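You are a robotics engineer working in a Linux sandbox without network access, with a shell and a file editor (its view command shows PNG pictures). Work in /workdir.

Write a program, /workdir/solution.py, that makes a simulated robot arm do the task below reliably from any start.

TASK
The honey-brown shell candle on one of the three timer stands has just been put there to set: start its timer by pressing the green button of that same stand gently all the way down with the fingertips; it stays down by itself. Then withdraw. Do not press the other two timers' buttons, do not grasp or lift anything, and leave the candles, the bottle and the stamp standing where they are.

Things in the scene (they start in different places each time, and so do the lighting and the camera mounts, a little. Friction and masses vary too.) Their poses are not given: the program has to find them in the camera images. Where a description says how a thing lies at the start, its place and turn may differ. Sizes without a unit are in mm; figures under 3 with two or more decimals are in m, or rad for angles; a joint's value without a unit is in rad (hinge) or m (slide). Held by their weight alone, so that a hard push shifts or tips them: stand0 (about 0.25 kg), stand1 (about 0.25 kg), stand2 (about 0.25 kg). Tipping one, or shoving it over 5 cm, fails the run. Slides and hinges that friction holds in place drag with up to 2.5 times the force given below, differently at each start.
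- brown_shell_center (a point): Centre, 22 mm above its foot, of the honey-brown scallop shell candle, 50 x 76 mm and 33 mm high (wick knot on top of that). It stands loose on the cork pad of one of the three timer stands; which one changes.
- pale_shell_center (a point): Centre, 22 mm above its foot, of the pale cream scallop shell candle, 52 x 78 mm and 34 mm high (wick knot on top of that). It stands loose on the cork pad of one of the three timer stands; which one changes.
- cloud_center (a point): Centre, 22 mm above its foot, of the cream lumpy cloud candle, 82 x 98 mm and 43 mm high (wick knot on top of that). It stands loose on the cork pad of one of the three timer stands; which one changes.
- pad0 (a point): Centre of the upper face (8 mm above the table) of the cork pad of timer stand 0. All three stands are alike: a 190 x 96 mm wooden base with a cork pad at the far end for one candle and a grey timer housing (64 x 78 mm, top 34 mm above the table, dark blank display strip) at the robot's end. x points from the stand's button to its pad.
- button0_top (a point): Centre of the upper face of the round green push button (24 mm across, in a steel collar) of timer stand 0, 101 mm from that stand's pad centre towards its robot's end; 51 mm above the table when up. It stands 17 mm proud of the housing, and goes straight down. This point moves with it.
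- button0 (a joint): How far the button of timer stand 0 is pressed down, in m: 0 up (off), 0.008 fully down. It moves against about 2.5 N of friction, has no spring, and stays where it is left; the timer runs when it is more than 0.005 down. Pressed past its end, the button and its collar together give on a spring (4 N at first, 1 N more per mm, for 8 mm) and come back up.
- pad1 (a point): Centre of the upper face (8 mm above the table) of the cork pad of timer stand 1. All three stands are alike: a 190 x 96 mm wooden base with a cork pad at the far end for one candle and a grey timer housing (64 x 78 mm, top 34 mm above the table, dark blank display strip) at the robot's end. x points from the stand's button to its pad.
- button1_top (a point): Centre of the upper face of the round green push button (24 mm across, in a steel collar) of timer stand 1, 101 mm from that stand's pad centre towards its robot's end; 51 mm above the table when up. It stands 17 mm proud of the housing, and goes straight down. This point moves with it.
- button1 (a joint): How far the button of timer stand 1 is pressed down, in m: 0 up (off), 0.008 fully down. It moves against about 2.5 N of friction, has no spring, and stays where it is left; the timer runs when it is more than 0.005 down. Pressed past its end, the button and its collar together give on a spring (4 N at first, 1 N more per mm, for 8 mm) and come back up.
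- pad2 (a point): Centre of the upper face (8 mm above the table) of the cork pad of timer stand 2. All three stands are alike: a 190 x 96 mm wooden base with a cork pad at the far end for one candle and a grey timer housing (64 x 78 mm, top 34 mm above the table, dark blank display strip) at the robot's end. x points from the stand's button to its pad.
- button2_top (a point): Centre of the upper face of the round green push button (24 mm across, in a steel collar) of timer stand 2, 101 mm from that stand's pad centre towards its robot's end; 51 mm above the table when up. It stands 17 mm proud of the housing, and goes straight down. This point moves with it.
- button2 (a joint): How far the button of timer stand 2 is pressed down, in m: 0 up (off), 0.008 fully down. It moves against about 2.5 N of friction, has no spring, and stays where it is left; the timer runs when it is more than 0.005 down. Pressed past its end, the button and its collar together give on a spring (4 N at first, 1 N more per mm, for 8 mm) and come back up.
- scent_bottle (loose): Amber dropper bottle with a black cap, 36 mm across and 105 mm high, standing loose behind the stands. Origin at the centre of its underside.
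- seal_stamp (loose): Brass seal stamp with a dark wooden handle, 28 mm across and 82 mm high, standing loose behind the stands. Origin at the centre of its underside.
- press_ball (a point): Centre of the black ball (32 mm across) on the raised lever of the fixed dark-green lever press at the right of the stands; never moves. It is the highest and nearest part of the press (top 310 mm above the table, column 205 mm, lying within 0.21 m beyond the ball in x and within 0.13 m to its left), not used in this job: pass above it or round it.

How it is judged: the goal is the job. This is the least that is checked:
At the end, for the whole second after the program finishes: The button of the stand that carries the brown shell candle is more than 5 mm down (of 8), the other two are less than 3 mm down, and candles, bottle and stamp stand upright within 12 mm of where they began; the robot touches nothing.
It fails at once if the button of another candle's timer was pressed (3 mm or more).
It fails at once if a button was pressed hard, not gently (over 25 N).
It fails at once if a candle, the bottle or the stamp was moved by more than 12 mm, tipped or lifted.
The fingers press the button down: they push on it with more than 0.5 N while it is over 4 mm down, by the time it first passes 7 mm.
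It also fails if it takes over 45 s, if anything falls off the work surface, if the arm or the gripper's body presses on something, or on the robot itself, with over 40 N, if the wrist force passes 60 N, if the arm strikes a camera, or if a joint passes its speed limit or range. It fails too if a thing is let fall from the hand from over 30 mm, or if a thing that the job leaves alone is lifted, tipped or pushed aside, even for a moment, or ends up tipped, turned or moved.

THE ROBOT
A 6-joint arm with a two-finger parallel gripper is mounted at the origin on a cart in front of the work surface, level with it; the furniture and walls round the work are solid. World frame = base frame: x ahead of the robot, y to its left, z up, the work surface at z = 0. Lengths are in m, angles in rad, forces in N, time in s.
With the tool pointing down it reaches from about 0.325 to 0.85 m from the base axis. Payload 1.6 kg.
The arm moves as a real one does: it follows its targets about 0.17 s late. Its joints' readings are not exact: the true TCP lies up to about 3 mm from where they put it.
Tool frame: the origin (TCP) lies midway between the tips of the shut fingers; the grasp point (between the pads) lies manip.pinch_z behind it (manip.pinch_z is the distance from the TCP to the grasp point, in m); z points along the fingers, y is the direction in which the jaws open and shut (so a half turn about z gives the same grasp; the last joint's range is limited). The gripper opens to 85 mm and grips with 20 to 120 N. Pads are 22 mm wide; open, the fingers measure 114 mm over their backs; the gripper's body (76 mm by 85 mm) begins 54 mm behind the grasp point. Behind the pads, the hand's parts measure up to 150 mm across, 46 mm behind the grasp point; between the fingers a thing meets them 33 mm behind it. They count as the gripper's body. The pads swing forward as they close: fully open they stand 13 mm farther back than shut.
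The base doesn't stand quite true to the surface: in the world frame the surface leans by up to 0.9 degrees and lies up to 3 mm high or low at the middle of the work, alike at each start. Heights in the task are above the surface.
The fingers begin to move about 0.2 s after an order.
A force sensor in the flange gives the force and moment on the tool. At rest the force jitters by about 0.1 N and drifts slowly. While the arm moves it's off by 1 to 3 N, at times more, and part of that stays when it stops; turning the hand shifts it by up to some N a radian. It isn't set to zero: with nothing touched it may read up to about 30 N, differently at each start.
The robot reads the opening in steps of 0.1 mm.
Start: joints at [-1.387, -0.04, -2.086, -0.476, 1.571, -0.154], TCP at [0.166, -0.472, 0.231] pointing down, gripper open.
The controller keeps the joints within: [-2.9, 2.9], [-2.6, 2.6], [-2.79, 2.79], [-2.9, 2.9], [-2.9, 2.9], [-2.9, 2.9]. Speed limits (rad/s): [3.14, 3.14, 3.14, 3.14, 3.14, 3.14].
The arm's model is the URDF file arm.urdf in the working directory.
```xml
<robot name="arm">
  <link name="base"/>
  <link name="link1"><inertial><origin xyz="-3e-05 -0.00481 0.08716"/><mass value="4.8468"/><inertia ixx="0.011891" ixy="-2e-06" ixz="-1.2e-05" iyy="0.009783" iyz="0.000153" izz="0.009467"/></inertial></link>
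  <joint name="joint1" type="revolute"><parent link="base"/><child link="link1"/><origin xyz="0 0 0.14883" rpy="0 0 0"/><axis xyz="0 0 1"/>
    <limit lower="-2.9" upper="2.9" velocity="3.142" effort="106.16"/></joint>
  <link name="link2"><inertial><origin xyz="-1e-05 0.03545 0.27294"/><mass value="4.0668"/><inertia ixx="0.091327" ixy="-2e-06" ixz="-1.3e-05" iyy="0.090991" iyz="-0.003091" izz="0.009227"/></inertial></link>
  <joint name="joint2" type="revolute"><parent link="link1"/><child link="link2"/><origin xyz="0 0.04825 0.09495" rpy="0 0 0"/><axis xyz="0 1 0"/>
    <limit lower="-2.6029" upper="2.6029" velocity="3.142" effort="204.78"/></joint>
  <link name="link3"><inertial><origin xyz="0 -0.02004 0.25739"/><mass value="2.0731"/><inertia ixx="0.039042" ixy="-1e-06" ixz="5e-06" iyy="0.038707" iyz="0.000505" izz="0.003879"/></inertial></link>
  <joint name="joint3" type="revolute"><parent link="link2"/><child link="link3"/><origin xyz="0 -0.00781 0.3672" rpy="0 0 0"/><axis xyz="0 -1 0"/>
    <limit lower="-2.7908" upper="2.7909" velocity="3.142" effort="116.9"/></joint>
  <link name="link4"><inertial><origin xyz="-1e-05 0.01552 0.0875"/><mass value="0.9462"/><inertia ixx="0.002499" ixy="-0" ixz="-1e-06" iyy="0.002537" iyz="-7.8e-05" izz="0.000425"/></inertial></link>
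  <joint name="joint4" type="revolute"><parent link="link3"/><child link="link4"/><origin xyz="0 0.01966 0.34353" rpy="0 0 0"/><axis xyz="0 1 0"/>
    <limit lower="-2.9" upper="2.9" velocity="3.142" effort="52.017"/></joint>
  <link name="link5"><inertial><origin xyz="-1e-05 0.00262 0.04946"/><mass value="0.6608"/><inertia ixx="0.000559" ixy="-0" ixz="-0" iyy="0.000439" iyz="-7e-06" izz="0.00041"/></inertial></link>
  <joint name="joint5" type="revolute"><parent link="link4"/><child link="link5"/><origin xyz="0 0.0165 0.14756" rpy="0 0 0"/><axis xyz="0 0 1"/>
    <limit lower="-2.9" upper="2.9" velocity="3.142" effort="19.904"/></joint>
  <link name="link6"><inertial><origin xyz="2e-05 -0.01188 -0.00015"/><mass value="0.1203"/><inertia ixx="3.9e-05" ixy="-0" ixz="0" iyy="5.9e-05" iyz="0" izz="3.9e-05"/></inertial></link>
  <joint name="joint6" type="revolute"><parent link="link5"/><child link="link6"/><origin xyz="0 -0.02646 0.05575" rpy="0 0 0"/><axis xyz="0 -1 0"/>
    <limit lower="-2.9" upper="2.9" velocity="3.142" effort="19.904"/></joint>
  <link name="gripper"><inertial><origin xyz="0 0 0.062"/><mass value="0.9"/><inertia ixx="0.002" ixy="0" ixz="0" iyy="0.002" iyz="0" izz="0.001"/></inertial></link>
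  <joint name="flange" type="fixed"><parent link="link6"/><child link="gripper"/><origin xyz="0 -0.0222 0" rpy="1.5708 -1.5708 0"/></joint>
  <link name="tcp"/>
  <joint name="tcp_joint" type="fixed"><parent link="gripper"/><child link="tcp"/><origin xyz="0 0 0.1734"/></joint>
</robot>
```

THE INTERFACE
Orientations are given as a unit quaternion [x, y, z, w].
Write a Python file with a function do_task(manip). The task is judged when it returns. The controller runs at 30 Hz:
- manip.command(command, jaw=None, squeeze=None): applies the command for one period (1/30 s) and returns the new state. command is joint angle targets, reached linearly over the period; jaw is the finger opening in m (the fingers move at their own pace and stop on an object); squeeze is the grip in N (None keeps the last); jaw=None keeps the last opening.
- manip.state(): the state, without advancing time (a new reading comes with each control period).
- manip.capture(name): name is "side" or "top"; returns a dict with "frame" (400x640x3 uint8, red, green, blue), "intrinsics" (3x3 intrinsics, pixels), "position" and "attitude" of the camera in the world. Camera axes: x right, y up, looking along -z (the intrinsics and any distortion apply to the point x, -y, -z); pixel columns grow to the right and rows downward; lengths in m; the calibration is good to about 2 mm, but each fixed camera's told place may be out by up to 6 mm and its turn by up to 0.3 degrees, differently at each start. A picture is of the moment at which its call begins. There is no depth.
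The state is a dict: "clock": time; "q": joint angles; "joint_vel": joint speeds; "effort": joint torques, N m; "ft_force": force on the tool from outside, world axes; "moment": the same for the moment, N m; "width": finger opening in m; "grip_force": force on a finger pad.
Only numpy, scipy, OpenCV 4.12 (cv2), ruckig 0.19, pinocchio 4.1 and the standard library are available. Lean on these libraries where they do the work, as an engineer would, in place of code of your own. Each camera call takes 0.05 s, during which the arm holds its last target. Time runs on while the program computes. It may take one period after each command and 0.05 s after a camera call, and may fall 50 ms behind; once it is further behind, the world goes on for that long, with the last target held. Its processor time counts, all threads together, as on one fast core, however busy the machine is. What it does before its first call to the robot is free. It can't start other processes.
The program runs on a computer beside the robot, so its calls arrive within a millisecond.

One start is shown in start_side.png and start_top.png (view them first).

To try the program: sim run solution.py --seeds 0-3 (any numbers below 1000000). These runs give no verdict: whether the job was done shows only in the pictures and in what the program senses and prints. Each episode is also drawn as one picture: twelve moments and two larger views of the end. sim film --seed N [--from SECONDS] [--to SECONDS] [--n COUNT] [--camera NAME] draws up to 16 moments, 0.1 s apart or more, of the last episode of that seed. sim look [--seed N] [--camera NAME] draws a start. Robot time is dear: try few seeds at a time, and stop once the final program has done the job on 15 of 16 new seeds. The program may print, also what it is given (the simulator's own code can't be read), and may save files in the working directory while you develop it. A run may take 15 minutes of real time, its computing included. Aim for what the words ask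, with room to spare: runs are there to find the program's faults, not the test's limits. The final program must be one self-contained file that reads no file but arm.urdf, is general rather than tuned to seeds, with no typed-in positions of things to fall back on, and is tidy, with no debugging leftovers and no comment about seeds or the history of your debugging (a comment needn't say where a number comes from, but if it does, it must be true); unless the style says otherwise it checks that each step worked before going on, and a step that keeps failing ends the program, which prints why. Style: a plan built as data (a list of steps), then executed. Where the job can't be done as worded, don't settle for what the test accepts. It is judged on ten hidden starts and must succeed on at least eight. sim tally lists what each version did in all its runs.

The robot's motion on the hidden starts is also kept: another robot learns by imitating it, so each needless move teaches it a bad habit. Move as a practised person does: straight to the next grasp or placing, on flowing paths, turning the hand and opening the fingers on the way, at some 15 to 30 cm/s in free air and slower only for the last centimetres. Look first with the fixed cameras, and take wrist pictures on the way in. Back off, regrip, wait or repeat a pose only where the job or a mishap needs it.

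View /workdir/start_side.png

View /workdir/start_top.png

```bash
cd /workdir; ls -la; sim --help; nproc; python3 -V
```

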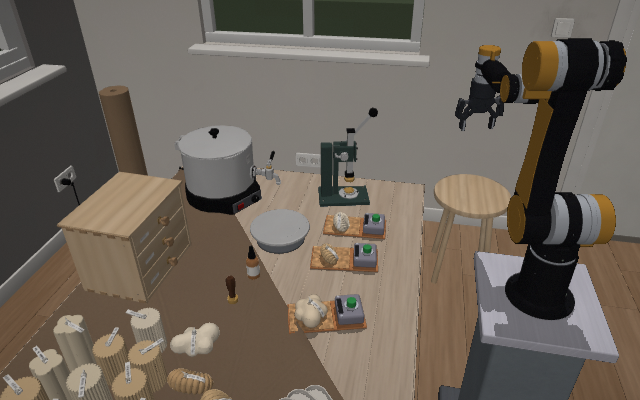

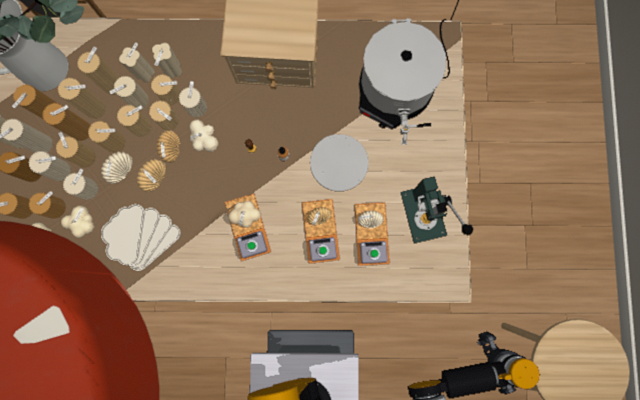

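```text
total 644
drwxr-xr-x  3 agent agent   4096 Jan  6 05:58 .
drwxr-xr-x 23 root  root    4096 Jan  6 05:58 ..
-rw-r--r--  1 agent agent   3058 Jan  1  1970 arm.urdf
drwxr-xr-x  2 agent agent   4096 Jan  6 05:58 pics
-rw-r--r--  1 agent agent 307775 Jan  1  1970 start_side.png
-rw-r--r--  1 agent agent 330646 Jan  1  1970 start_top.png
usage: sim [-h] {run,look,film,tally} ...

positional arguments:
  {run,look,film,tally}

options:
  -h, --help            show this help message and exit
4
Python 3.13.15
```

```bash
cd /workdir; sim run --help; sim look --help; sim film --help; cat > grab.py <<'E'
import numpy as np, pickle, time
def do_task(manip):
    d={n:manip.capture(n) for n in ("top","side")}
    d['state']=manip.state()
    print({n:{k:v for k,v in d[n].items() if k!='frame'} for n in ("top","side")}, d['state'], manip.pinch_z, [a for a in dir(manip) if not a.startswith('_')])
    pickle.dump(d,open(f'data/cap_{time.time_ns()}.pkl','wb'))
E
mkdir -p data; sim run grab.py --seeds 0-1; ls data pics; time sim look --seed 2; ls pics
```

```text
usage: sim run [-h] [--seeds SEEDS] [--film] program

positional arguments:
  program

options:
  -h, --help     show this help message and exit
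  --seeds SEEDS
  --film
usage: sim look [-h] [--seed SEED] [--camera CAMERA]

options:
  -h, --help       show this help message and exit
  --seed SEED
  --camera CAMERA
usage: sim film [-h] [--seed SEED] [--from START] [--to STOP] [--n N]
                [--camera CAMERA]

options:
  -h, --help       show this help message and exit
  --seed SEED
  --from START
  --to STOP
  --n N
  --camera CAMERA
seed 0: ran (1.4 s)
  peaks (forces smoothed over 0.04 s; joint_speed as a share of its limit): {'wrist_N': 0.01, 'joint_speed': 0.0}
  printed:
    {'top': {'intrinsics': array([[548.9977512 ,   0.        , 328.90793581],
           [  0.        , 548.9977512 , 199.18299201],
           [  0.        ,   0.        ,   1.        ]]), 'position': array([ 0.37075736, -0.04072218,  1.66848174]), 'attitude': array([ 0.05661557, -0.05606752, -0.70395384,  0.70576208])}, 'side': {'intrinsics': array([[491.43800071,   0.        , 311.51361916],
           [  0.        , 491.43800071, 190.5977993 ],
           [  0.        ,   0.        ,   1.        ]]), 'position': array([0.36144109, 1.01406039, 0.92612085]), 'attitude': array([-0.04857612,  0.46823187,  0.87744285, -0.09215924])}} {'clock': 0.1, 'q': array([-1.38795818, -0.03799968, -2.08634115, -0.47340066,  1.57120968,
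           -0.15379003]), 'joint_vel': array([ 2.26363152e-03,  1.25858760e-03, -9.15179758e-05,  6.63243272e-04,
           -7.74021611e-04,  1.36210902e-03]), 'effort': array([ 1.76840034e-01, -1.51889612e+01,  1.97022402e+01, -4.28517757e+00,
            1.97628652e-02,  2.31475334e-03]), 'ft_force': array([ 2.89646829,  4.56211085, -7.79594384]), 'moment': array([ 0.15149765, -0.01798326,  0.04343531]), 'grip_force': 0.0, 'width': 0.08535} 0.0187 ['Unreachable', 'capture', 'command', 'pinch_z', 'state']
seed 1: ran (1.4 s)
  peaks (forces smoothed over 0.04 s; joint_speed as a share of its limit): {'wrist_N': 0.01, 'joint_speed': 0.0}
  printed:
    {'top': {'intrinsics': array([[548.9977512 ,   0.        , 328.90793581],
           [  0.        , 548.9977512 , 199.18299201],
           [  0.        ,   0.        ,   1.        ]]), 'position': array([ 0.37047308, -0.05140103,  1.66397349]), 'attitude': array([-0.04823848,  0.04927415,  0.71212065, -0.69866249])}, 'side': {'intrinsics': array([[491.43800071,   0.        , 311.51361916],
           [  0.        , 491.43800071, 190.5977993 ],
           [  0.        ,   0.        ,   1.        ]]), 'position': array([0.37933416, 1.01899168, 0.94909765]), 'attitude': array([-0.04156548,  0.46158711,  0.88192305, -0.08614745])}} {'clock': 0.1, 'q': array([-1.38795853, -0.03798586, -2.08633796, -0.47337428,  1.57122616,
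           -0.15382382]), 'joint_vel': array([-0.00070412, -0.00072502, -0.00139822, -0.00100015,  0.00084292,
            0.00073575]), 'effort': array([ 1.66487366e-01, -1.51821813e+01,  1.97077786e+01, -4.28520907e+00,
            2.21589257e-02,  3.09172765e-03]), 'ft_force': array([ 0.71042734, -5.08261502, -1.99053992]), 'moment': array([ 0.01257012, -0.00543155,  0.00512548]), 'grip_force': 0.0, 'width': 0.08535} 0.0187 ['Unreachable', 'capture', 'command', 'pinch_z', 'state']
2 run
data:
cap_1799215121071595981.pkl
cap_1799215121110930327.pkl

pics:
picture: /workdir/pics/look_1.png
look_1.png

real	0m4.727s
user	0m0.022s
sys	0m0.015s
```

View /workdir/pics/look_1.png

```bash
cd /workdir; sim look --seed 0 --camera top; sim look --seed 0 --camera side; python3 -c "
import cv2,glob,pickle,numpy as np
for f in sorted(glob.glob('pics/*')): print(f,cv2.imread(f).shape)
rows=[]
for f in sorted(glob.glob('data/*.pkl')):
    d=pickle.load(open(f,'rb'))
    a=d['top']['frame'][170:300,200:490,::-1]; b=d['side']['frame'][180:350,260:420,::-1]
    rows.append(np.hstack([cv2.resize(a,None,fx=4,fy=4,interpolation=cv2.INTER_CUBIC),cv2.resize(b,(490,520),interpolation=cv2.INTER_CUBIC)]))
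cv2.imwrite('z.png',np.vstack(rows))
"
```

View /workdir/z.png

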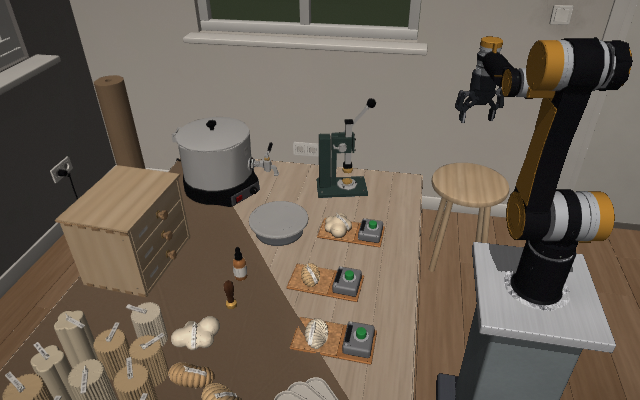

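```text
picture: /workdir/pics/look_2.png
picture: /workdir/pics/look_3.png
pics/look_1.png (400, 640, 3)
pics/look_2.png (400, 640, 3)
pics/look_3.png (400, 640, 3)
```

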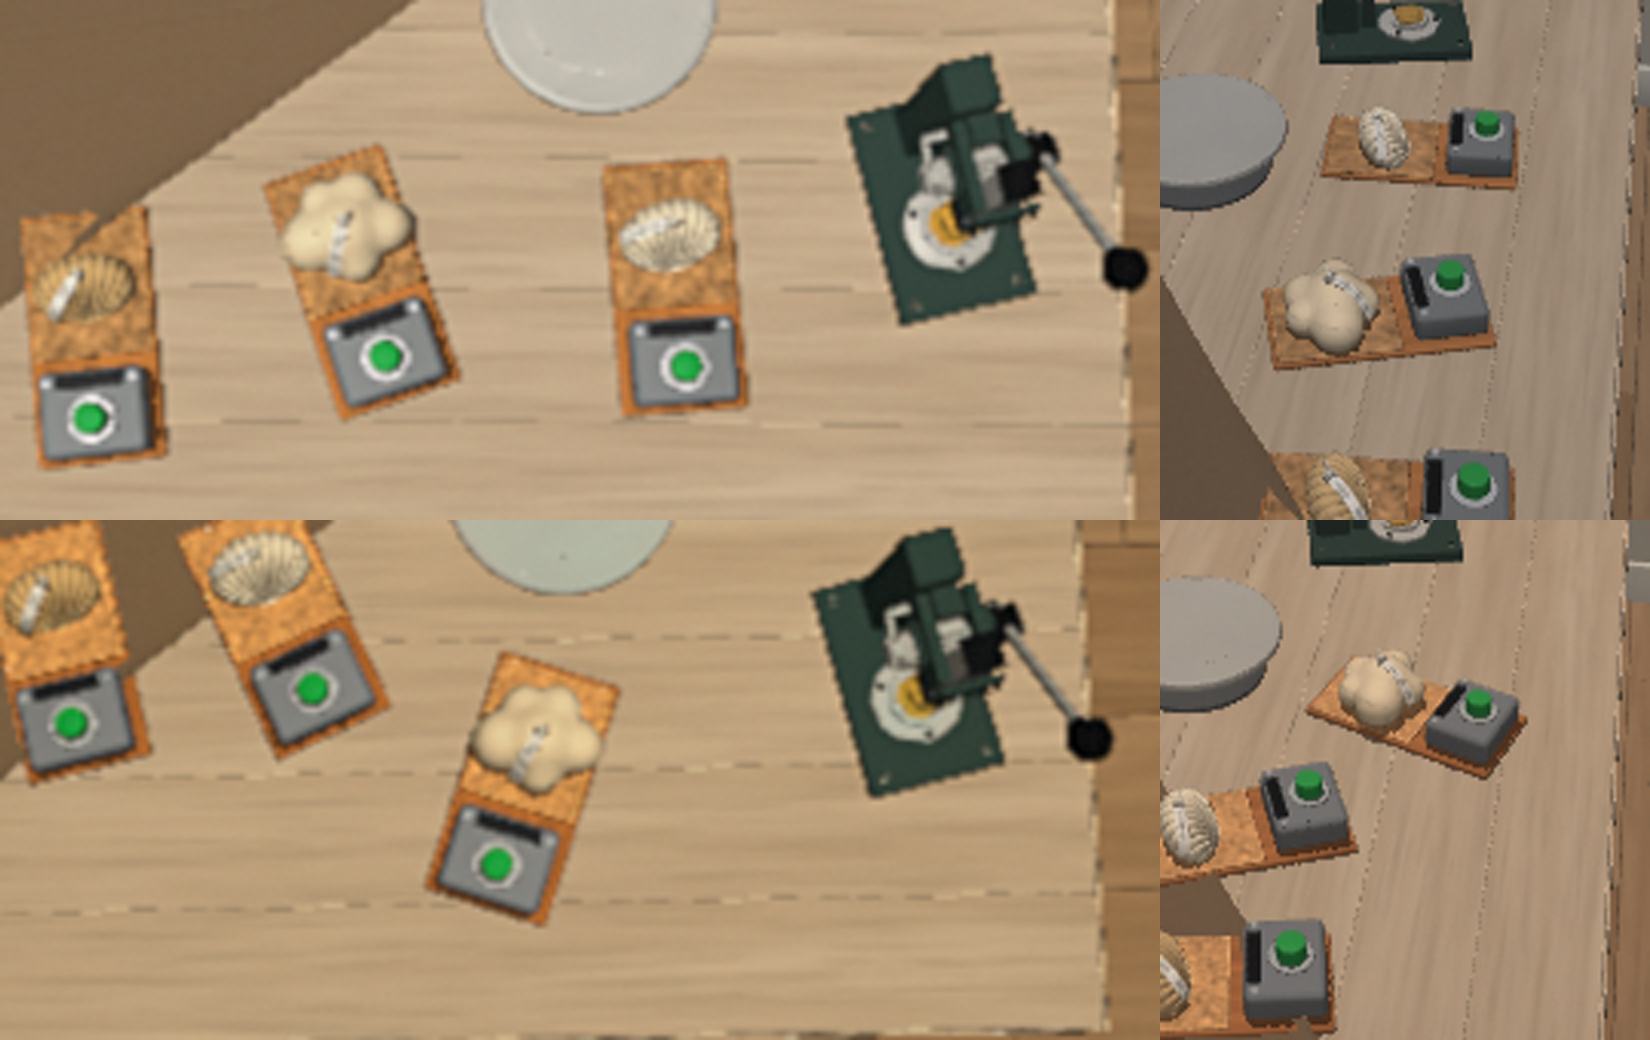

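```bash
cd /workdir; mkdir -p looks; for s in $(seq 0 39); do for c in top side; do p=$(sim look --seed $s --camera $c | awk '{print $2}'); mv $p looks/${c}_$s.png; done; done
python3 -c "
import cv2,glob,pickle,numpy as np
for f in sorted(glob.glob('data/*.pkl')):
  d=pickle.load(open(f,'rb'))
  for s in (0,1):
    for c in ('top','side'): print(f,s,c,np.abs(cv2.imread(f'looks/{c}_{s}.png').astype(int)-d[c]['frame'][:,:,::-1]).mean())
for k in range(2):
  t=[cv2.resize(cv2.imread(f'looks/top_{s}.png')[140:310,180:500],None,fx=1.5,fy=1.5,interpolation=cv2.INTER_CUBIC) for s in range(20*k,20*k+20)]
  cv2.imwrite(f'z{k}.png',np.vstack([np.hstack(t[i:i+4]) for i in range(0,20,4)]))
"
```

View /workdir/z0.png

View /workdir/z1.png

```text
data/cap_1799215121071595981.pkl 0 top 0.0
data/cap_1799215121071595981.pkl 0 side 0.62011328125
data/cap_1799215121071595981.pkl 1 top 23.87379296875
data/cap_1799215121071595981.pkl 1 side 17.836751302083332
data/cap_1799215121110930327.pkl 0 top 23.87379296875
data/cap_1799215121110930327.pkl 0 side 17.838260416666667
data/cap_1799215121110930327.pkl 1 top 0.0
data/cap_1799215121110930327.pkl 1 side 0.6136640625
```

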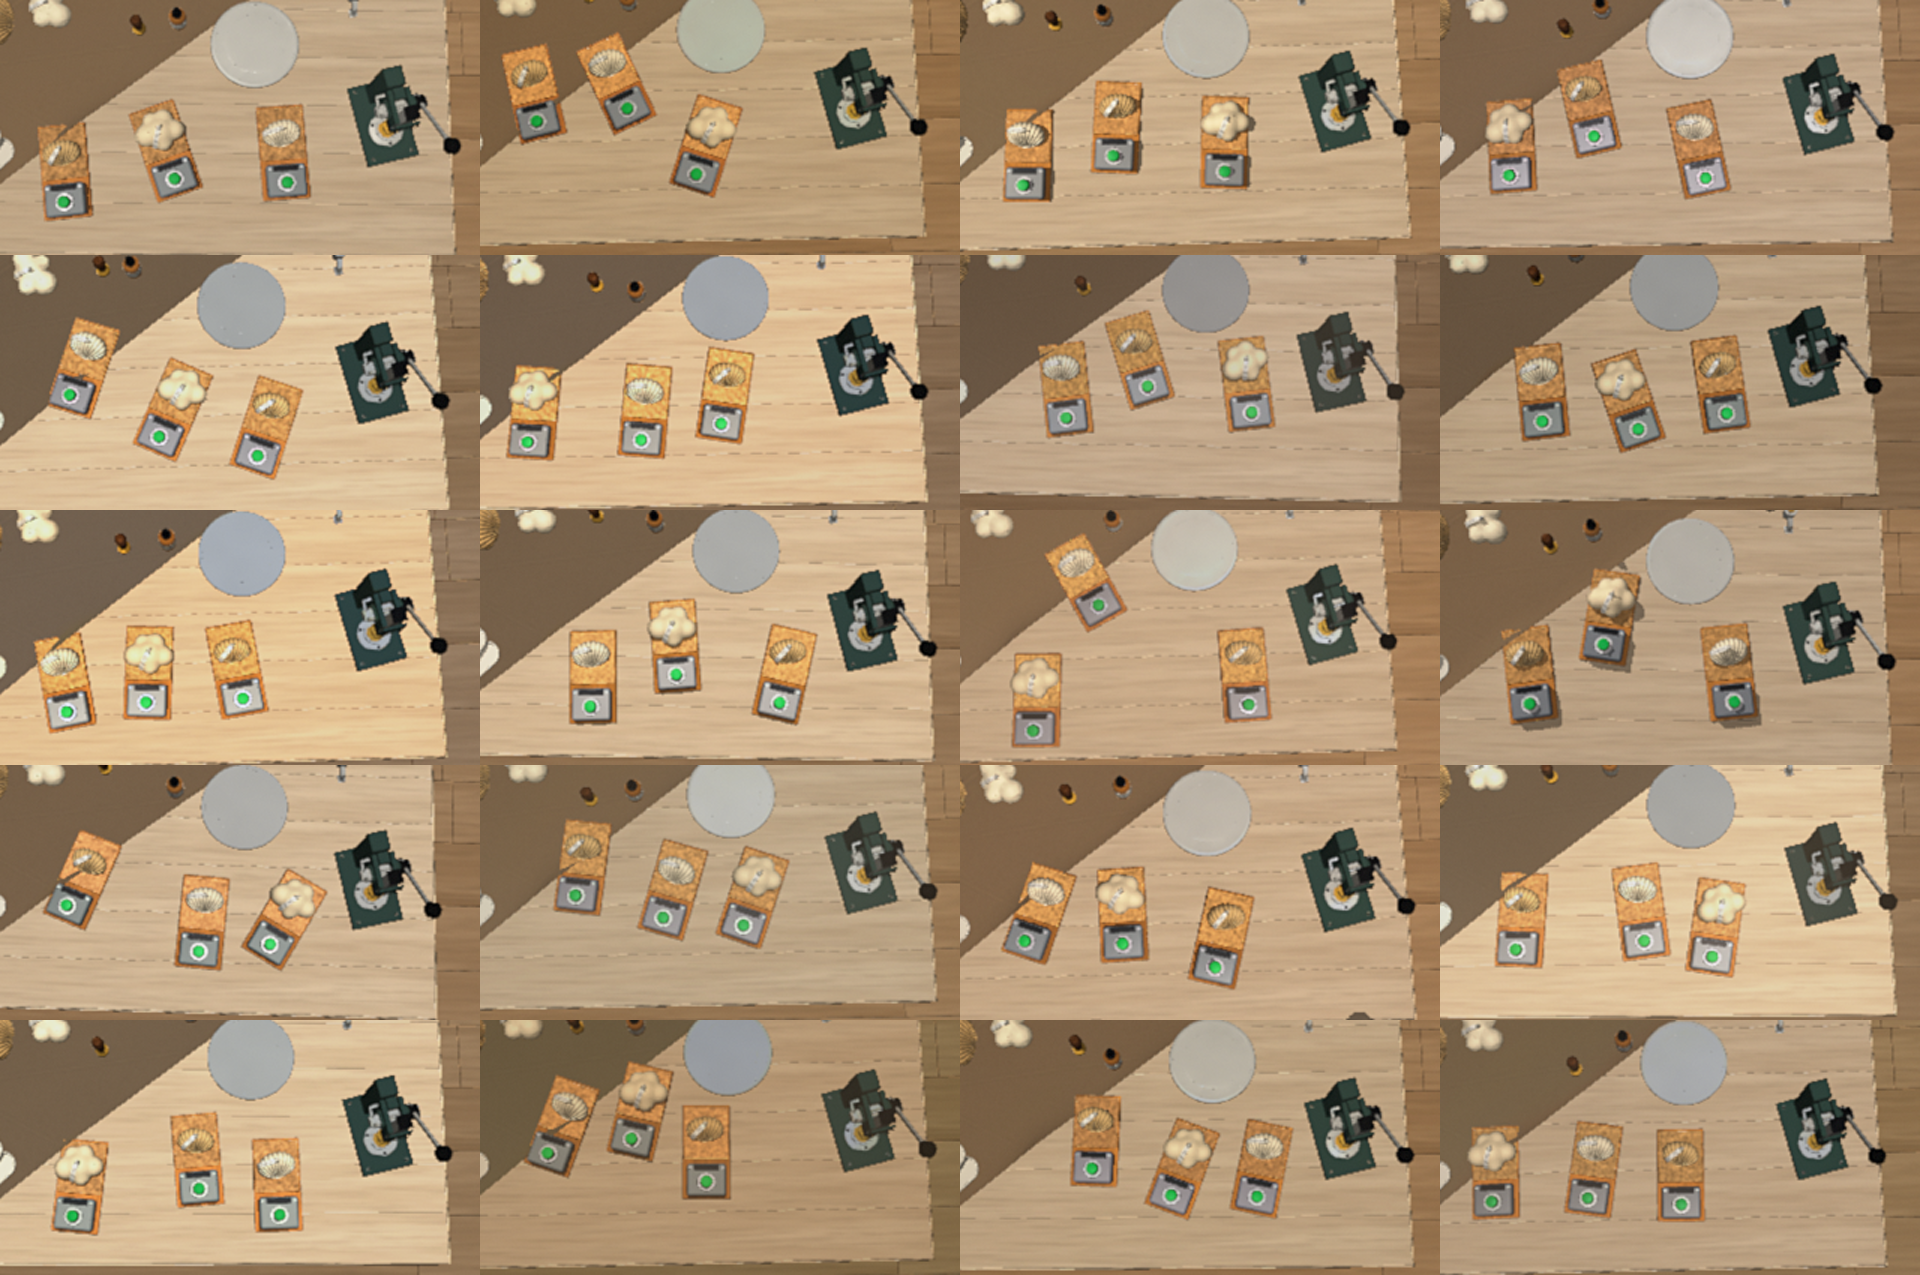

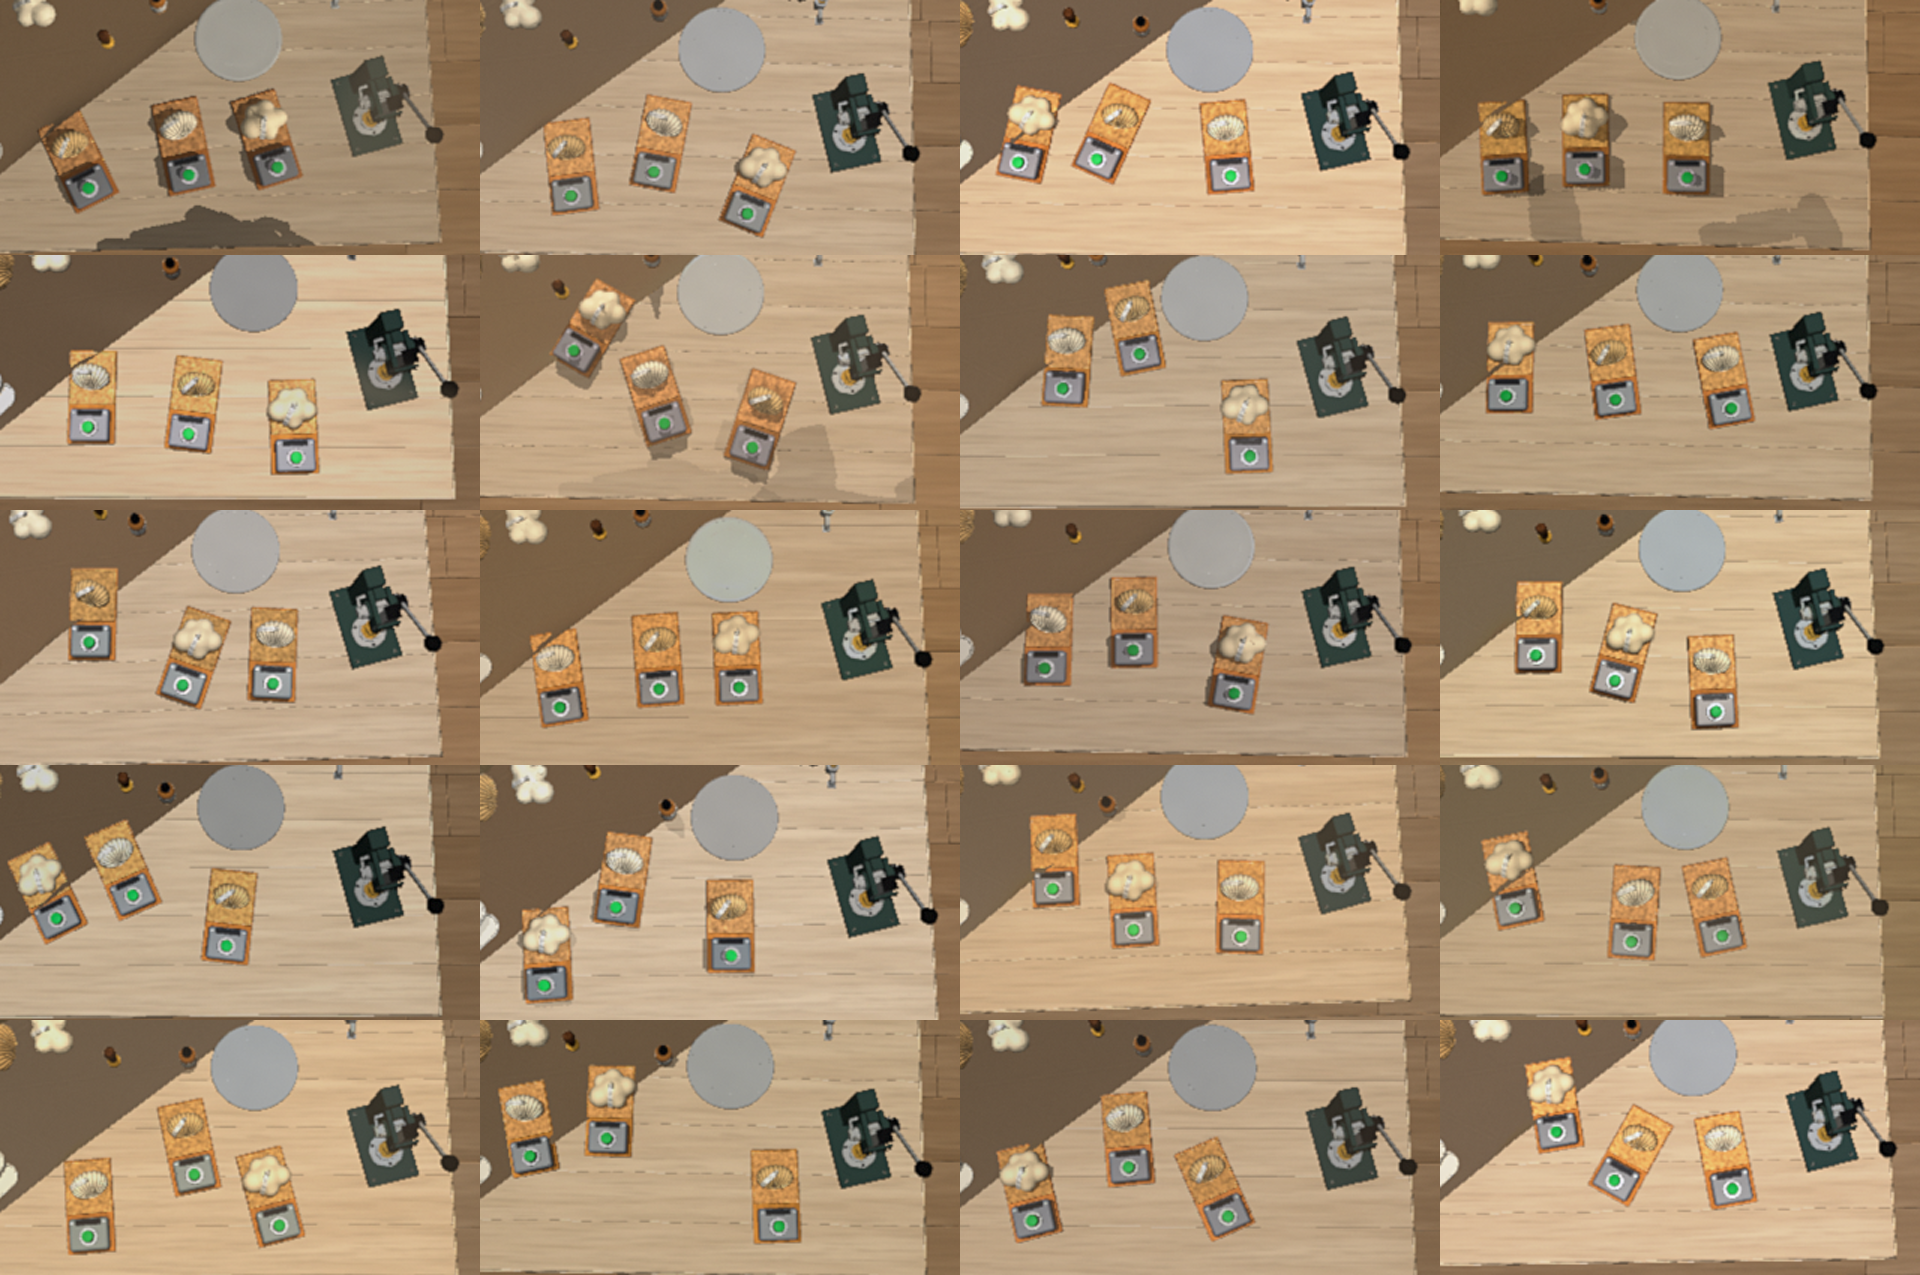

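```bash
cd /workdir; cat > solution.py <<'E'
"""Start the timer of the stand that carries the honey-brown shell candle.

The two fixed cameras give the three stands, the brown candle and the lever
press. From these a plan is built as a list of steps (approach, press, withdraw,
confirm), which is then executed; every step checks its own result.
"""
from dataclasses import dataclass

import cv2
import numpy as np
import pinocchio as pin
import ruckig
from scipy.interpolate import BPoly
from scipy.spatial.transform import Rotation

cv2.setNumThreads(1)

DT = 1 / 30
UP = np.array([0.0, 0.0, 1.0])

# The things (m).
BUTTON_TOP = 0.051
BUTTON_RADIUS = 0.012
BUTTON_STROKE = 0.008
BUTTON_GREEN_MIDDLE = 0.045     # height of the middle of the green part above the collar
HOUSING_TOP = 0.034
BUTTON_TO_PAD = 0.101
CANDLE_HEIGHT = 0.030           # height at which a candle's colour is sampled
BALL_RADIUS = 0.016
BALL_HEIGHT = 0.310 - BALL_RADIUS
PRESS_EXTENT = np.array([0.21, 0.13])   # of the lever press, from its ball along x and y

# Motion (m, s).
REACH = (0.325, 0.85)
HAND_RADIUS = 0.075
FREE_SPEED = 0.27
ACCELERATION = 0.6
JERK = 3.0
HOVER = 0.016                   # the slow descent starts this far above the button
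RETREAT = 0.12
TOUCH_SPEED = 0.020
FINISH_SPEED = 0.008
JOINT_STEP_LIMIT = 2.0 * DT

# Pressing (N).
TOUCH_FORCE = 1.5
SEATED_FORCE = 7.5              # above the button's greatest drag of 6.25 N
COLLISION_FORCE = 15.0

ATTEMPTS = 2


class StepFailed(Exception):
    """A step did not have the result it should have."""


# ---------------------------------------------------------------- perception

class View:
    """One picture with its calibration."""

    def __init__(self, shot):
        self.rgb = np.asarray(shot["frame"], np.float32)
        self.origin = np.asarray(shot["position"], float)
        axes = Rotation.from_quat(shot["attitude"]).as_matrix() @ np.diag([1, -1, -1])
        self.focal = shot["intrinsics"][0][0]
        self.projection = np.asarray(shot["intrinsics"]) @ axes.T

    def pixel(self, points):
        p = (points - self.origin) @ self.projection.T
        return p[..., :2] / p[..., 2:]

    def ray(self, pixel):
        direction = np.linalg.solve(self.projection, [*pixel, 1.0])
        return direction / np.linalg.norm(direction)

    def at_height(self, pixel, z):
        direction = self.ray(pixel)
        return self.origin + direction * (z - self.origin[2]) / direction[2]

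    def scale(self, point):
        """Pixels per metre at a point."""
        return self.focal / np.linalg.norm(point - self.origin)

    def sample(self, points, image=None):
        """Values of the picture (or an image made of it) at an (n, m, 3) array of points."""
        pixels = self.pixel(points).astype(np.float32)
        return cv2.remap(self.rgb if image is None else image, pixels, None, cv2.INTER_LINEAR)


@dataclass
class Blob:
    """A button as one camera sees it."""
    pixel: np.ndarray
    point: np.ndarray
    area: int


@dataclass
class Stand:
    button: np.ndarray      # centre of the button's upper face
    heading: float          # direction from the button to the pad
    side_blob: Blob


@dataclass
class Scene:
    target: Stand
    others: list
    ball: np.ndarray


def patch(origin, heading, along, across, z):
    """Level grid of points in a stand's frame, of shape heading.shape + (points, 3)."""
    u, v = (g.ravel() for g in np.meshgrid(along, across))
    c, s = np.cos(heading)[..., None], np.sin(heading)[..., None]
    x, y = origin[0] + c * u - s * v, origin[1] + s * u + c * v
    return np.stack([x, y, np.full_like(x, z)], axis=-1)


def green_blobs(view):
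    """Bright green spots of a button's size within the arm's reach."""
    red, green, blue = cv2.split(view.rgb)
    greenness = (green - np.maximum(red, blue)) / (green + 10)
    count, _, stats, centres = cv2.connectedComponentsWithStats((greenness > 0.25).astype(np.uint8))
    blobs = []
    for pixel, area in zip(centres[1:count], stats[1:count, cv2.CC_STAT_AREA]):
        point = view.at_height(pixel, BUTTON_GREEN_MIDDLE)
        face = np.pi * (BUTTON_RADIUS * view.scale(point)) ** 2
        if point[0] > 0 and REACH[0] < np.hypot(*point[:2]) < REACH[1] and 0.4 < area / face < 2.2:
            blobs.append(Blob(pixel, point, area))
    return blobs


def nearest_blob(blobs, point, within=0.04):
    best = min(blobs, key=lambda b: np.linalg.norm(b.point - point), default=None)
    return best if best and np.linalg.norm(best.point - point) < within else None


def fuse(sightings, z):
    """Least-squares point from (view, blob) sightings and its nominal height z."""
    rows, values = [UP[None] / 0.003], [np.array([z]) / 0.003]
    for view, blob in sightings:
        ray = view.ray(blob.pixel)
        sigma = np.hypot(0.003, np.radians(0.15) * np.linalg.norm(blob.point - view.origin))
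        rows.append((np.eye(3) - np.outer(ray, ray)) / sigma)
        values.append(rows[-1] @ view.origin)
    return np.linalg.lstsq(np.vstack(rows), np.concatenate(values), rcond=None)[0]


def stand_heading(top, button):
    """The turn that best puts the dark display strip and the orange cork where they belong."""
    headings = np.radians(np.arange(-180.0, 180.0))
    strip = patch(button, headings, [0.025, 0.028], np.linspace(-0.022, 0.022, 9), HOUSING_TOP)
    brightness = top.sample(strip).mean(axis=(1, 2))
    headings = headings[np.argmin(brightness)] + np.radians(np.arange(-20.0, 20.5, 0.5))

    def orangeness(offset):
        edges = patch(button, headings, np.linspace(-0.03, 0.14, 35), [-offset, offset], 0.008)
        rgb = top.sample(edges)
        return ((rgb[..., 0] - rgb[..., 2]) / (rgb.sum(axis=-1) + 1)).mean(axis=1)

    return headings[np.argmax(orangeness(0.044) - orangeness(0.053))]


def candle_brownness(view, button, heading):
    """Median log ratio of red to blue over the middle of a stand's candle."""
    points = patch(button, np.array([heading]), BUTTON_TO_PAD + np.linspace(-0.014, 0.014, 11),
                   np.linspace(-0.024, 0.024, 17), CANDLE_HEIGHT)
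    rgb = view.sample(points)[0] + 1
    return float(np.median(np.log(rgb[:, 0] / rgb[:, 2])))


def find_ball(views):
    """The place at the ball's height that is a small dark spot in every view."""
    x, y = np.meshgrid(np.arange(0.2, REACH[1], 0.004), np.arange(-REACH[1], 0.0, 0.004))
    points = np.stack([x, y, np.full_like(x, BALL_HEIGHT)], axis=-1)
    scores = []
    for view in views:
        radius = BALL_RADIUS * view.scale(points.mean(axis=(0, 1)))
        grey = np.log(view.rgb.max(axis=-1) + 10)
        size = 2 * int(1.7 * radius) + 1
        disc = cv2.getStructuringElement(cv2.MORPH_ELLIPSE, (size, size))
        spots = cv2.morphologyEx(grey, cv2.MORPH_BLACKHAT, disc)
        spots = cv2.erode(spots, cv2.getStructuringElement(cv2.MORPH_ELLIPSE, (7, 7)))
        scores.append(view.sample(points, cv2.GaussianBlur(spots, (0, 0), 2.0)))
    score = np.min(scores, axis=0)
    best = np.unravel_index(np.argmax(score), score.shape)
    if score[best] < 0.15:
        raise StepFailed("the ball of the lever press was not found")
    return points[best]


def survey(top, side):
    """Find the stands, tell which one carries the brown candle, and find the press."""
    side_blobs = green_blobs(side)
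    stands, brownness = [], []
    for blob in green_blobs(top):
        match = nearest_blob(side_blobs, blob.point)
        if match is None:
            continue
        heading = stand_heading(top, blob.point)
        middle = fuse([(top, blob), (side, match)], BUTTON_GREEN_MIDDLE)
        stands.append(Stand(np.array([*middle[:2], BUTTON_TOP]), heading, match))
        brownness.append(np.mean([candle_brownness(top, blob.point, heading),
                                  candle_brownness(side, match.point, heading)]))
    if len(stands) != 3:
        raise StepFailed(f"{len(stands)} timer buttons were seen instead of 3")
    order = np.argsort(brownness)[::-1]
    if brownness[order[0]] - brownness[order[1]] < 0.04:
        raise StepFailed(f"no candle is clearly the brown one: {np.round(brownness, 2)}")
    return Scene(stands[order[0]], [stands[i] for i in order[1:]], find_ball([top, side]))
E
cat > offline.py <<'E'
import solution as S, cv2, numpy as np, pickle, glob
caps=[pickle.load(open(f,'rb')) for f in sorted(glob.glob('data/cap*.pkl'))]
for d in caps:
    t,s=S.View(d['top']),S.View(d['side'])
    print(S.survey(t,s))
    for v in (t,s): print([ (np.round(b.point[:2]*1000,1),b.area) for b in S.green_blobs(v)])
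tiles=[];st=[]
for k in range(40):
    vs=[]
    for c in ('top','side'):
        sh=dict(caps[0][c]); sh['frame']=cv2.imread(f'looks/{c}_{k}.png')[:,:,::-1]; vs.append(S.View(sh))
    t,s=vs
    tb=sorted(S.green_blobs(t),key=lambda b:b.point[1]); sb=sorted(S.green_blobs(s),key=lambda b:b.point[1])
    hs=[S.stand_heading(t,b.point) for b in tb]
    bt=np.array([S.candle_brownness(t,b.point,h) for b,h in zip(tb,hs)]); bs=np.array([S.candle_brownness(s,b.point,h) for b,h in zip(sb,hs)])
    m=lambda a: np.sort(a)[-1]-np.sort(a)[-2]
    print(k,len(tb),len(sb),np.degrees(hs).round(),bt.round(2),bs.round(2),'marg %.2f %.2f'%(m(bt),m(bs)),bt.argmax()==bs.argmax(),[int(b.area) for b in tb+sb])
    row=[]
    for i in np.argsort(-(bt+bs)):
        P=S.patch(tb[i].point,np.array(hs[i]),np.linspace(-.05,.16,140),np.linspace(-.06,.06,80),0.02).reshape(80,140,3)
        row.append(t.sample(P)[:,:,::-1].astype(np.uint8))
    tiles.append(np.hstack(row+[np.zeros((80,10,3),np.uint8)]))
cv2.imwrite('z.png',np.vstack([np.hstack(tiles[i:i+4]) for i in range(0,40,4)]))
E
python3 offline.py
```

View /workdir/z.png

```text
Scene(target=Stand(button=array([0.40441546, 0.27517204, 0.051     ]), heading=np.float64(0.10471975511965978), side_blob=Blob(pixel=array([362.04761905, 336.74285714]), point=array([0.40133058, 0.27721012, 0.045     ]), area=np.int32(105))), others=[Stand(button=array([0.45102321, 0.06022574, 0.051     ]), heading=np.float64(0.3403392041388943), side_blob=Blob(pixel=array([354.32876712, 269.57534247]), point=array([0.44778894, 0.06516861, 0.045     ]), area=np.int32(73))), Stand(button=array([ 0.44494617, -0.16122003,  0.051     ]), heading=np.float64(0.07853981633974483), side_blob=Blob(pixel=array([366.42592593, 219.96296296]), point=array([ 0.4417922 , -0.15341004,  0.045     ]), area=np.int32(54)))], ball=array([ 0.22 , -0.446,  0.294]))
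[(array([454.9,  57.9]), np.int32(47)), (array([ 448.1, -163.7]), np.int32(46)), (array([409. , 273.7]), np.int32(47))]
[(array([ 441.8, -153.4]), np.int32(54)), (array([447.8,  65.2]), np.int32(73)), (array([401.3, 277.2]), np.int32(105))]
Scene(target=Stand(button=array([0.53986319, 0.27038426, 0.051     ]), heading=np.float64(0.22689280275926285), side_blob=Blob(pixel=array([302.4368932 , 319.55339806]), point=array([0.5417066 , 0.26356002, 0.045     ]), area=np.int32(103))), others=[Stand(button=array([ 0.42981072, -0.04145452,  0.051     ]), heading=np.float64(-0.3316125578789226), side_blob=Blob(pixel=array([363.57575758, 239.62121212]), point=array([ 0.43137797, -0.05118122,  0.045     ]), area=np.int32(66))), Stand(button=array([0.56192966, 0.09291831, 0.051     ]), heading=np.float64(0.4276056667386108), side_blob=Blob(pixel=array([308.14285714, 266.14285714]), point=array([0.56375381, 0.08498691, 0.045     ]), area=np.int32(77)))], ball=array([ 0.216, -0.45 ,  0.294]))
[(array([561.,  97.]), np.int32(50)), (array([538.5, 275.5]), np.int32(50)), (array([428.4, -37.5]), np.int32(48))]
[(array([431.4, -51.2]), np.int32(66)), (array([563.8,  85. ]), np.int32(77)), (array([541.7, 263.6]), np.int32(103))]
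0 3 3 [ 4. 20.  6.] [0.27 0.32 0.63] [0.21 0.28 0.5 ] marg 0.31 0.23 True [46, 47, 47, 54, 73, 104]
1 3 3 [-18.  26.  15.] [0.41 0.35 0.71] [0.36 0.29 0.58] marg 0.29 0.23 True [48, 50, 50, 65, 76, 102]
2 3 3 [-1. -2. -0.] [0.33 0.65 0.3 ] [0.28 0.5  0.22] marg 0.33 0.22 True [46, 47, 48, 57, 76, 101]
3 3 3 [12. 13.  4.] [0.26 0.6  0.32] [0.22 0.49 0.28] marg 0.28 0.20 True [41, 43, 49, 58, 74, 99]
4 3 3 [-18. -24. -17.] [0.6  0.21 0.22] [0.5  0.23 0.24] marg 0.38 0.26 True [44, 48, 44, 52, 65, 85]
5 3 3 [-8. -4. -4.] [0.64 0.23 0.26] [0.51 0.25 0.22] marg 0.38 0.27 True [44, 42, 43, 61, 78, 108]
6 3 3 [ 6. 17.  7.] [0.24 0.57 0.22] [0.2  0.43 0.19] marg 0.33 0.23 True [44, 43, 44, 49, 65, 81]
7 3 3 [ 9. 20.  6.] [0.62 0.33 0.27] [0.45 0.2  0.19] marg 0.29 0.25 True [46, 49, 51, 35, 58, 92]
8 3 3 [11. -1. 12.] [0.68 0.29 0.26] [0.5  0.29 0.29] marg 0.38 0.21 True [44, 44, 46, 54, 66, 87]
9 3 3 [-13.   4.   2.] [0.64 0.3  0.28] [0.47 0.23 0.24] marg 0.34 0.24 True [44, 45, 46, 49, 67, 92]
10 3 3 [ 5. 30.  0.] [0.61 0.31 0.36] [0.5  0.3  0.35] marg 0.25 0.15 True [42, 42, 46, 46, 26, 91]
11 3 3 [ 6. -9.  7.] [0.27 0.32 0.62] [0.22 0.29 0.47] marg 0.30 0.19 True [48, 44, 49, 53, 68, 90]
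12 3 3 [-31.  -5. -22.] [0.3  0.25 0.62] [0.22 0.2  0.49] marg 0.32 0.27 True [43, 41, 45, 56, 67, 97]
13 3 3 [-20. -16.  -7.] [0.32 0.26 0.59] [0.25 0.2  0.49] marg 0.27 0.24 True [43, 44, 46, 57, 71, 93]
14 3 3 [-13.   3. -19.] [0.65 0.34 0.3 ] [0.55 0.32 0.27] marg 0.31 0.22 True [50, 49, 51, 62, 78, 101]
15 3 3 [-9.  7. -3.] [0.22 0.25 0.59] [0.23 0.22 0.52] marg 0.35 0.29 True [44, 46, 45, 58, 68, 98]
16 3 3 [ 2.  4. -6.] [0.24 0.62 0.26] [0.23 0.5  0.26] marg 0.36 0.24 True [43, 43, 47, 56, 67, 99]
17 3 3 [  0. -13. -19.] [0.69 0.45 0.38] [0.63 0.41 0.35] marg 0.23 0.22 True [47, 46, 48, 66, 79, 106]
18 3 3 [-13. -21.  -2.] [0.3  0.37 0.66] [0.26 0.32 0.53] marg 0.28 0.22 True [44, 46, 50, 48, 63, 78]
19 3 3 [ 1. -8.  2.] [0.61 0.29 0.36] [0.48 0.24 0.3 ] marg 0.25 0.18 True [44, 41, 44, 60, 78, 105]
20 3 3 [18. 12. 27.] [0.35 0.28 0.63] [0.27 0.21 0.49] marg 0.29 0.21 True [45, 47, 48, 50, 67, 92]
21 3 3 [-22. -10.   7.] [0.32 0.26 0.59] [0.22 0.2  0.46] marg 0.27 0.24 True [43, 44, 44, 56, 67, 89]
22 3 3 [  5. -24. -12.] [0.22 0.64 0.26] [0.23 0.54 0.25] marg 0.38 0.29 True [41, 46, 46, 44, 60, 88]
23 3 3 [1. 2. 4.] [0.34 0.4  0.69] [0.32 0.39 0.61] marg 0.29 0.22 True [45, 43, 46, 58, 79, 103]
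24 3 3 [ 2. -8. -1.] [0.17 0.55 0.18] [0.14 0.45 0.16] marg 0.37 0.29 True [47, 45, 46, 53, 66, 90]
25 3 3 [-18.  19. -30.] [0.6  0.3  0.33] [0.51 0.27 0.32] marg 0.27 0.19 True [44, 44, 43, 52, 67, 82]
26 3 3 [ 2. 12. -2.] [0.3  0.59 0.24] [0.26 0.48 0.2 ] marg 0.28 0.22 True [43, 42, 43, 56, 65, 82]
27 3 3 [12.  8.  0.] [0.28 0.65 0.35] [0.21 0.47 0.27] marg 0.30 0.20 True [43, 44, 48, 52, 70, 98]
28 3 3 [ -3. -20.  -0.] [0.22 0.28 0.59] [0.17 0.23 0.46] marg 0.31 0.23 True [46, 43, 42, 50, 65, 80]
29 3 3 [ 2.  5. 10.] [0.38 0.67 0.32] [0.32 0.51 0.27] marg 0.29 0.19 True [43, 41, 45, 52, 63, 86]
30 3 3 [-10.   1.  -1.] [0.32 0.57 0.25] [0.25 0.46 0.19] marg 0.26 0.21 True [41, 45, 47, 58, 70, 98]
31 3 3 [-178.  166.    0.] [0.53 0.37 0.65] [0.5  0.33 0.53] marg 0.12 0.03 True [43, 42, 45, 54, 75, 88]
32 3 3 [-6. 24. 27.] [0.53 0.12 0.18] [0.43 0.14 0.18] marg 0.36 0.24 True [44, 44, 47, 54, 71, 94]
33 3 3 [ 0. -8.  3.] [0.56 0.16 0.2 ] [0.39 0.17 0.22] marg 0.36 0.16 True [47, 49, 53, 58, 78, 102]
34 3 3 [-2.  3.  4.] [0.32 0.36 0.67] [0.26 0.32 0.56] marg 0.31 0.24 True [43, 44, 45, 42, 46, 73]
35 3 3 [13. -4. 12.] [0.59 0.29 0.36] [0.51 0.25 0.33] marg 0.23 0.18 True [43, 43, 44, 53, 65, 94]
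36 3 3 [15. 12.  4.] [0.31 0.65 0.3 ] [0.28 0.53 0.27] marg 0.34 0.24 True [47, 44, 46, 57, 66, 97]
37 3 3 [ 3. -1. 12.] [0.64 0.31 0.26] [0.48 0.27 0.23] marg 0.33 0.21 True [45, 43, 47, 51, 75, 104]
38 3 3 [24.  5. 13.] [0.59 0.25 0.31] [0.44 0.22 0.2 ] marg 0.28 0.22 True [47, 44, 50, 56, 71, 99]
39 3 3 [ 10. -30.   9.] [0.23 0.62 0.28] [0.24 0.51 0.27] marg 0.34 0.24 True [42, 43, 44, 42, 45, 57]
```

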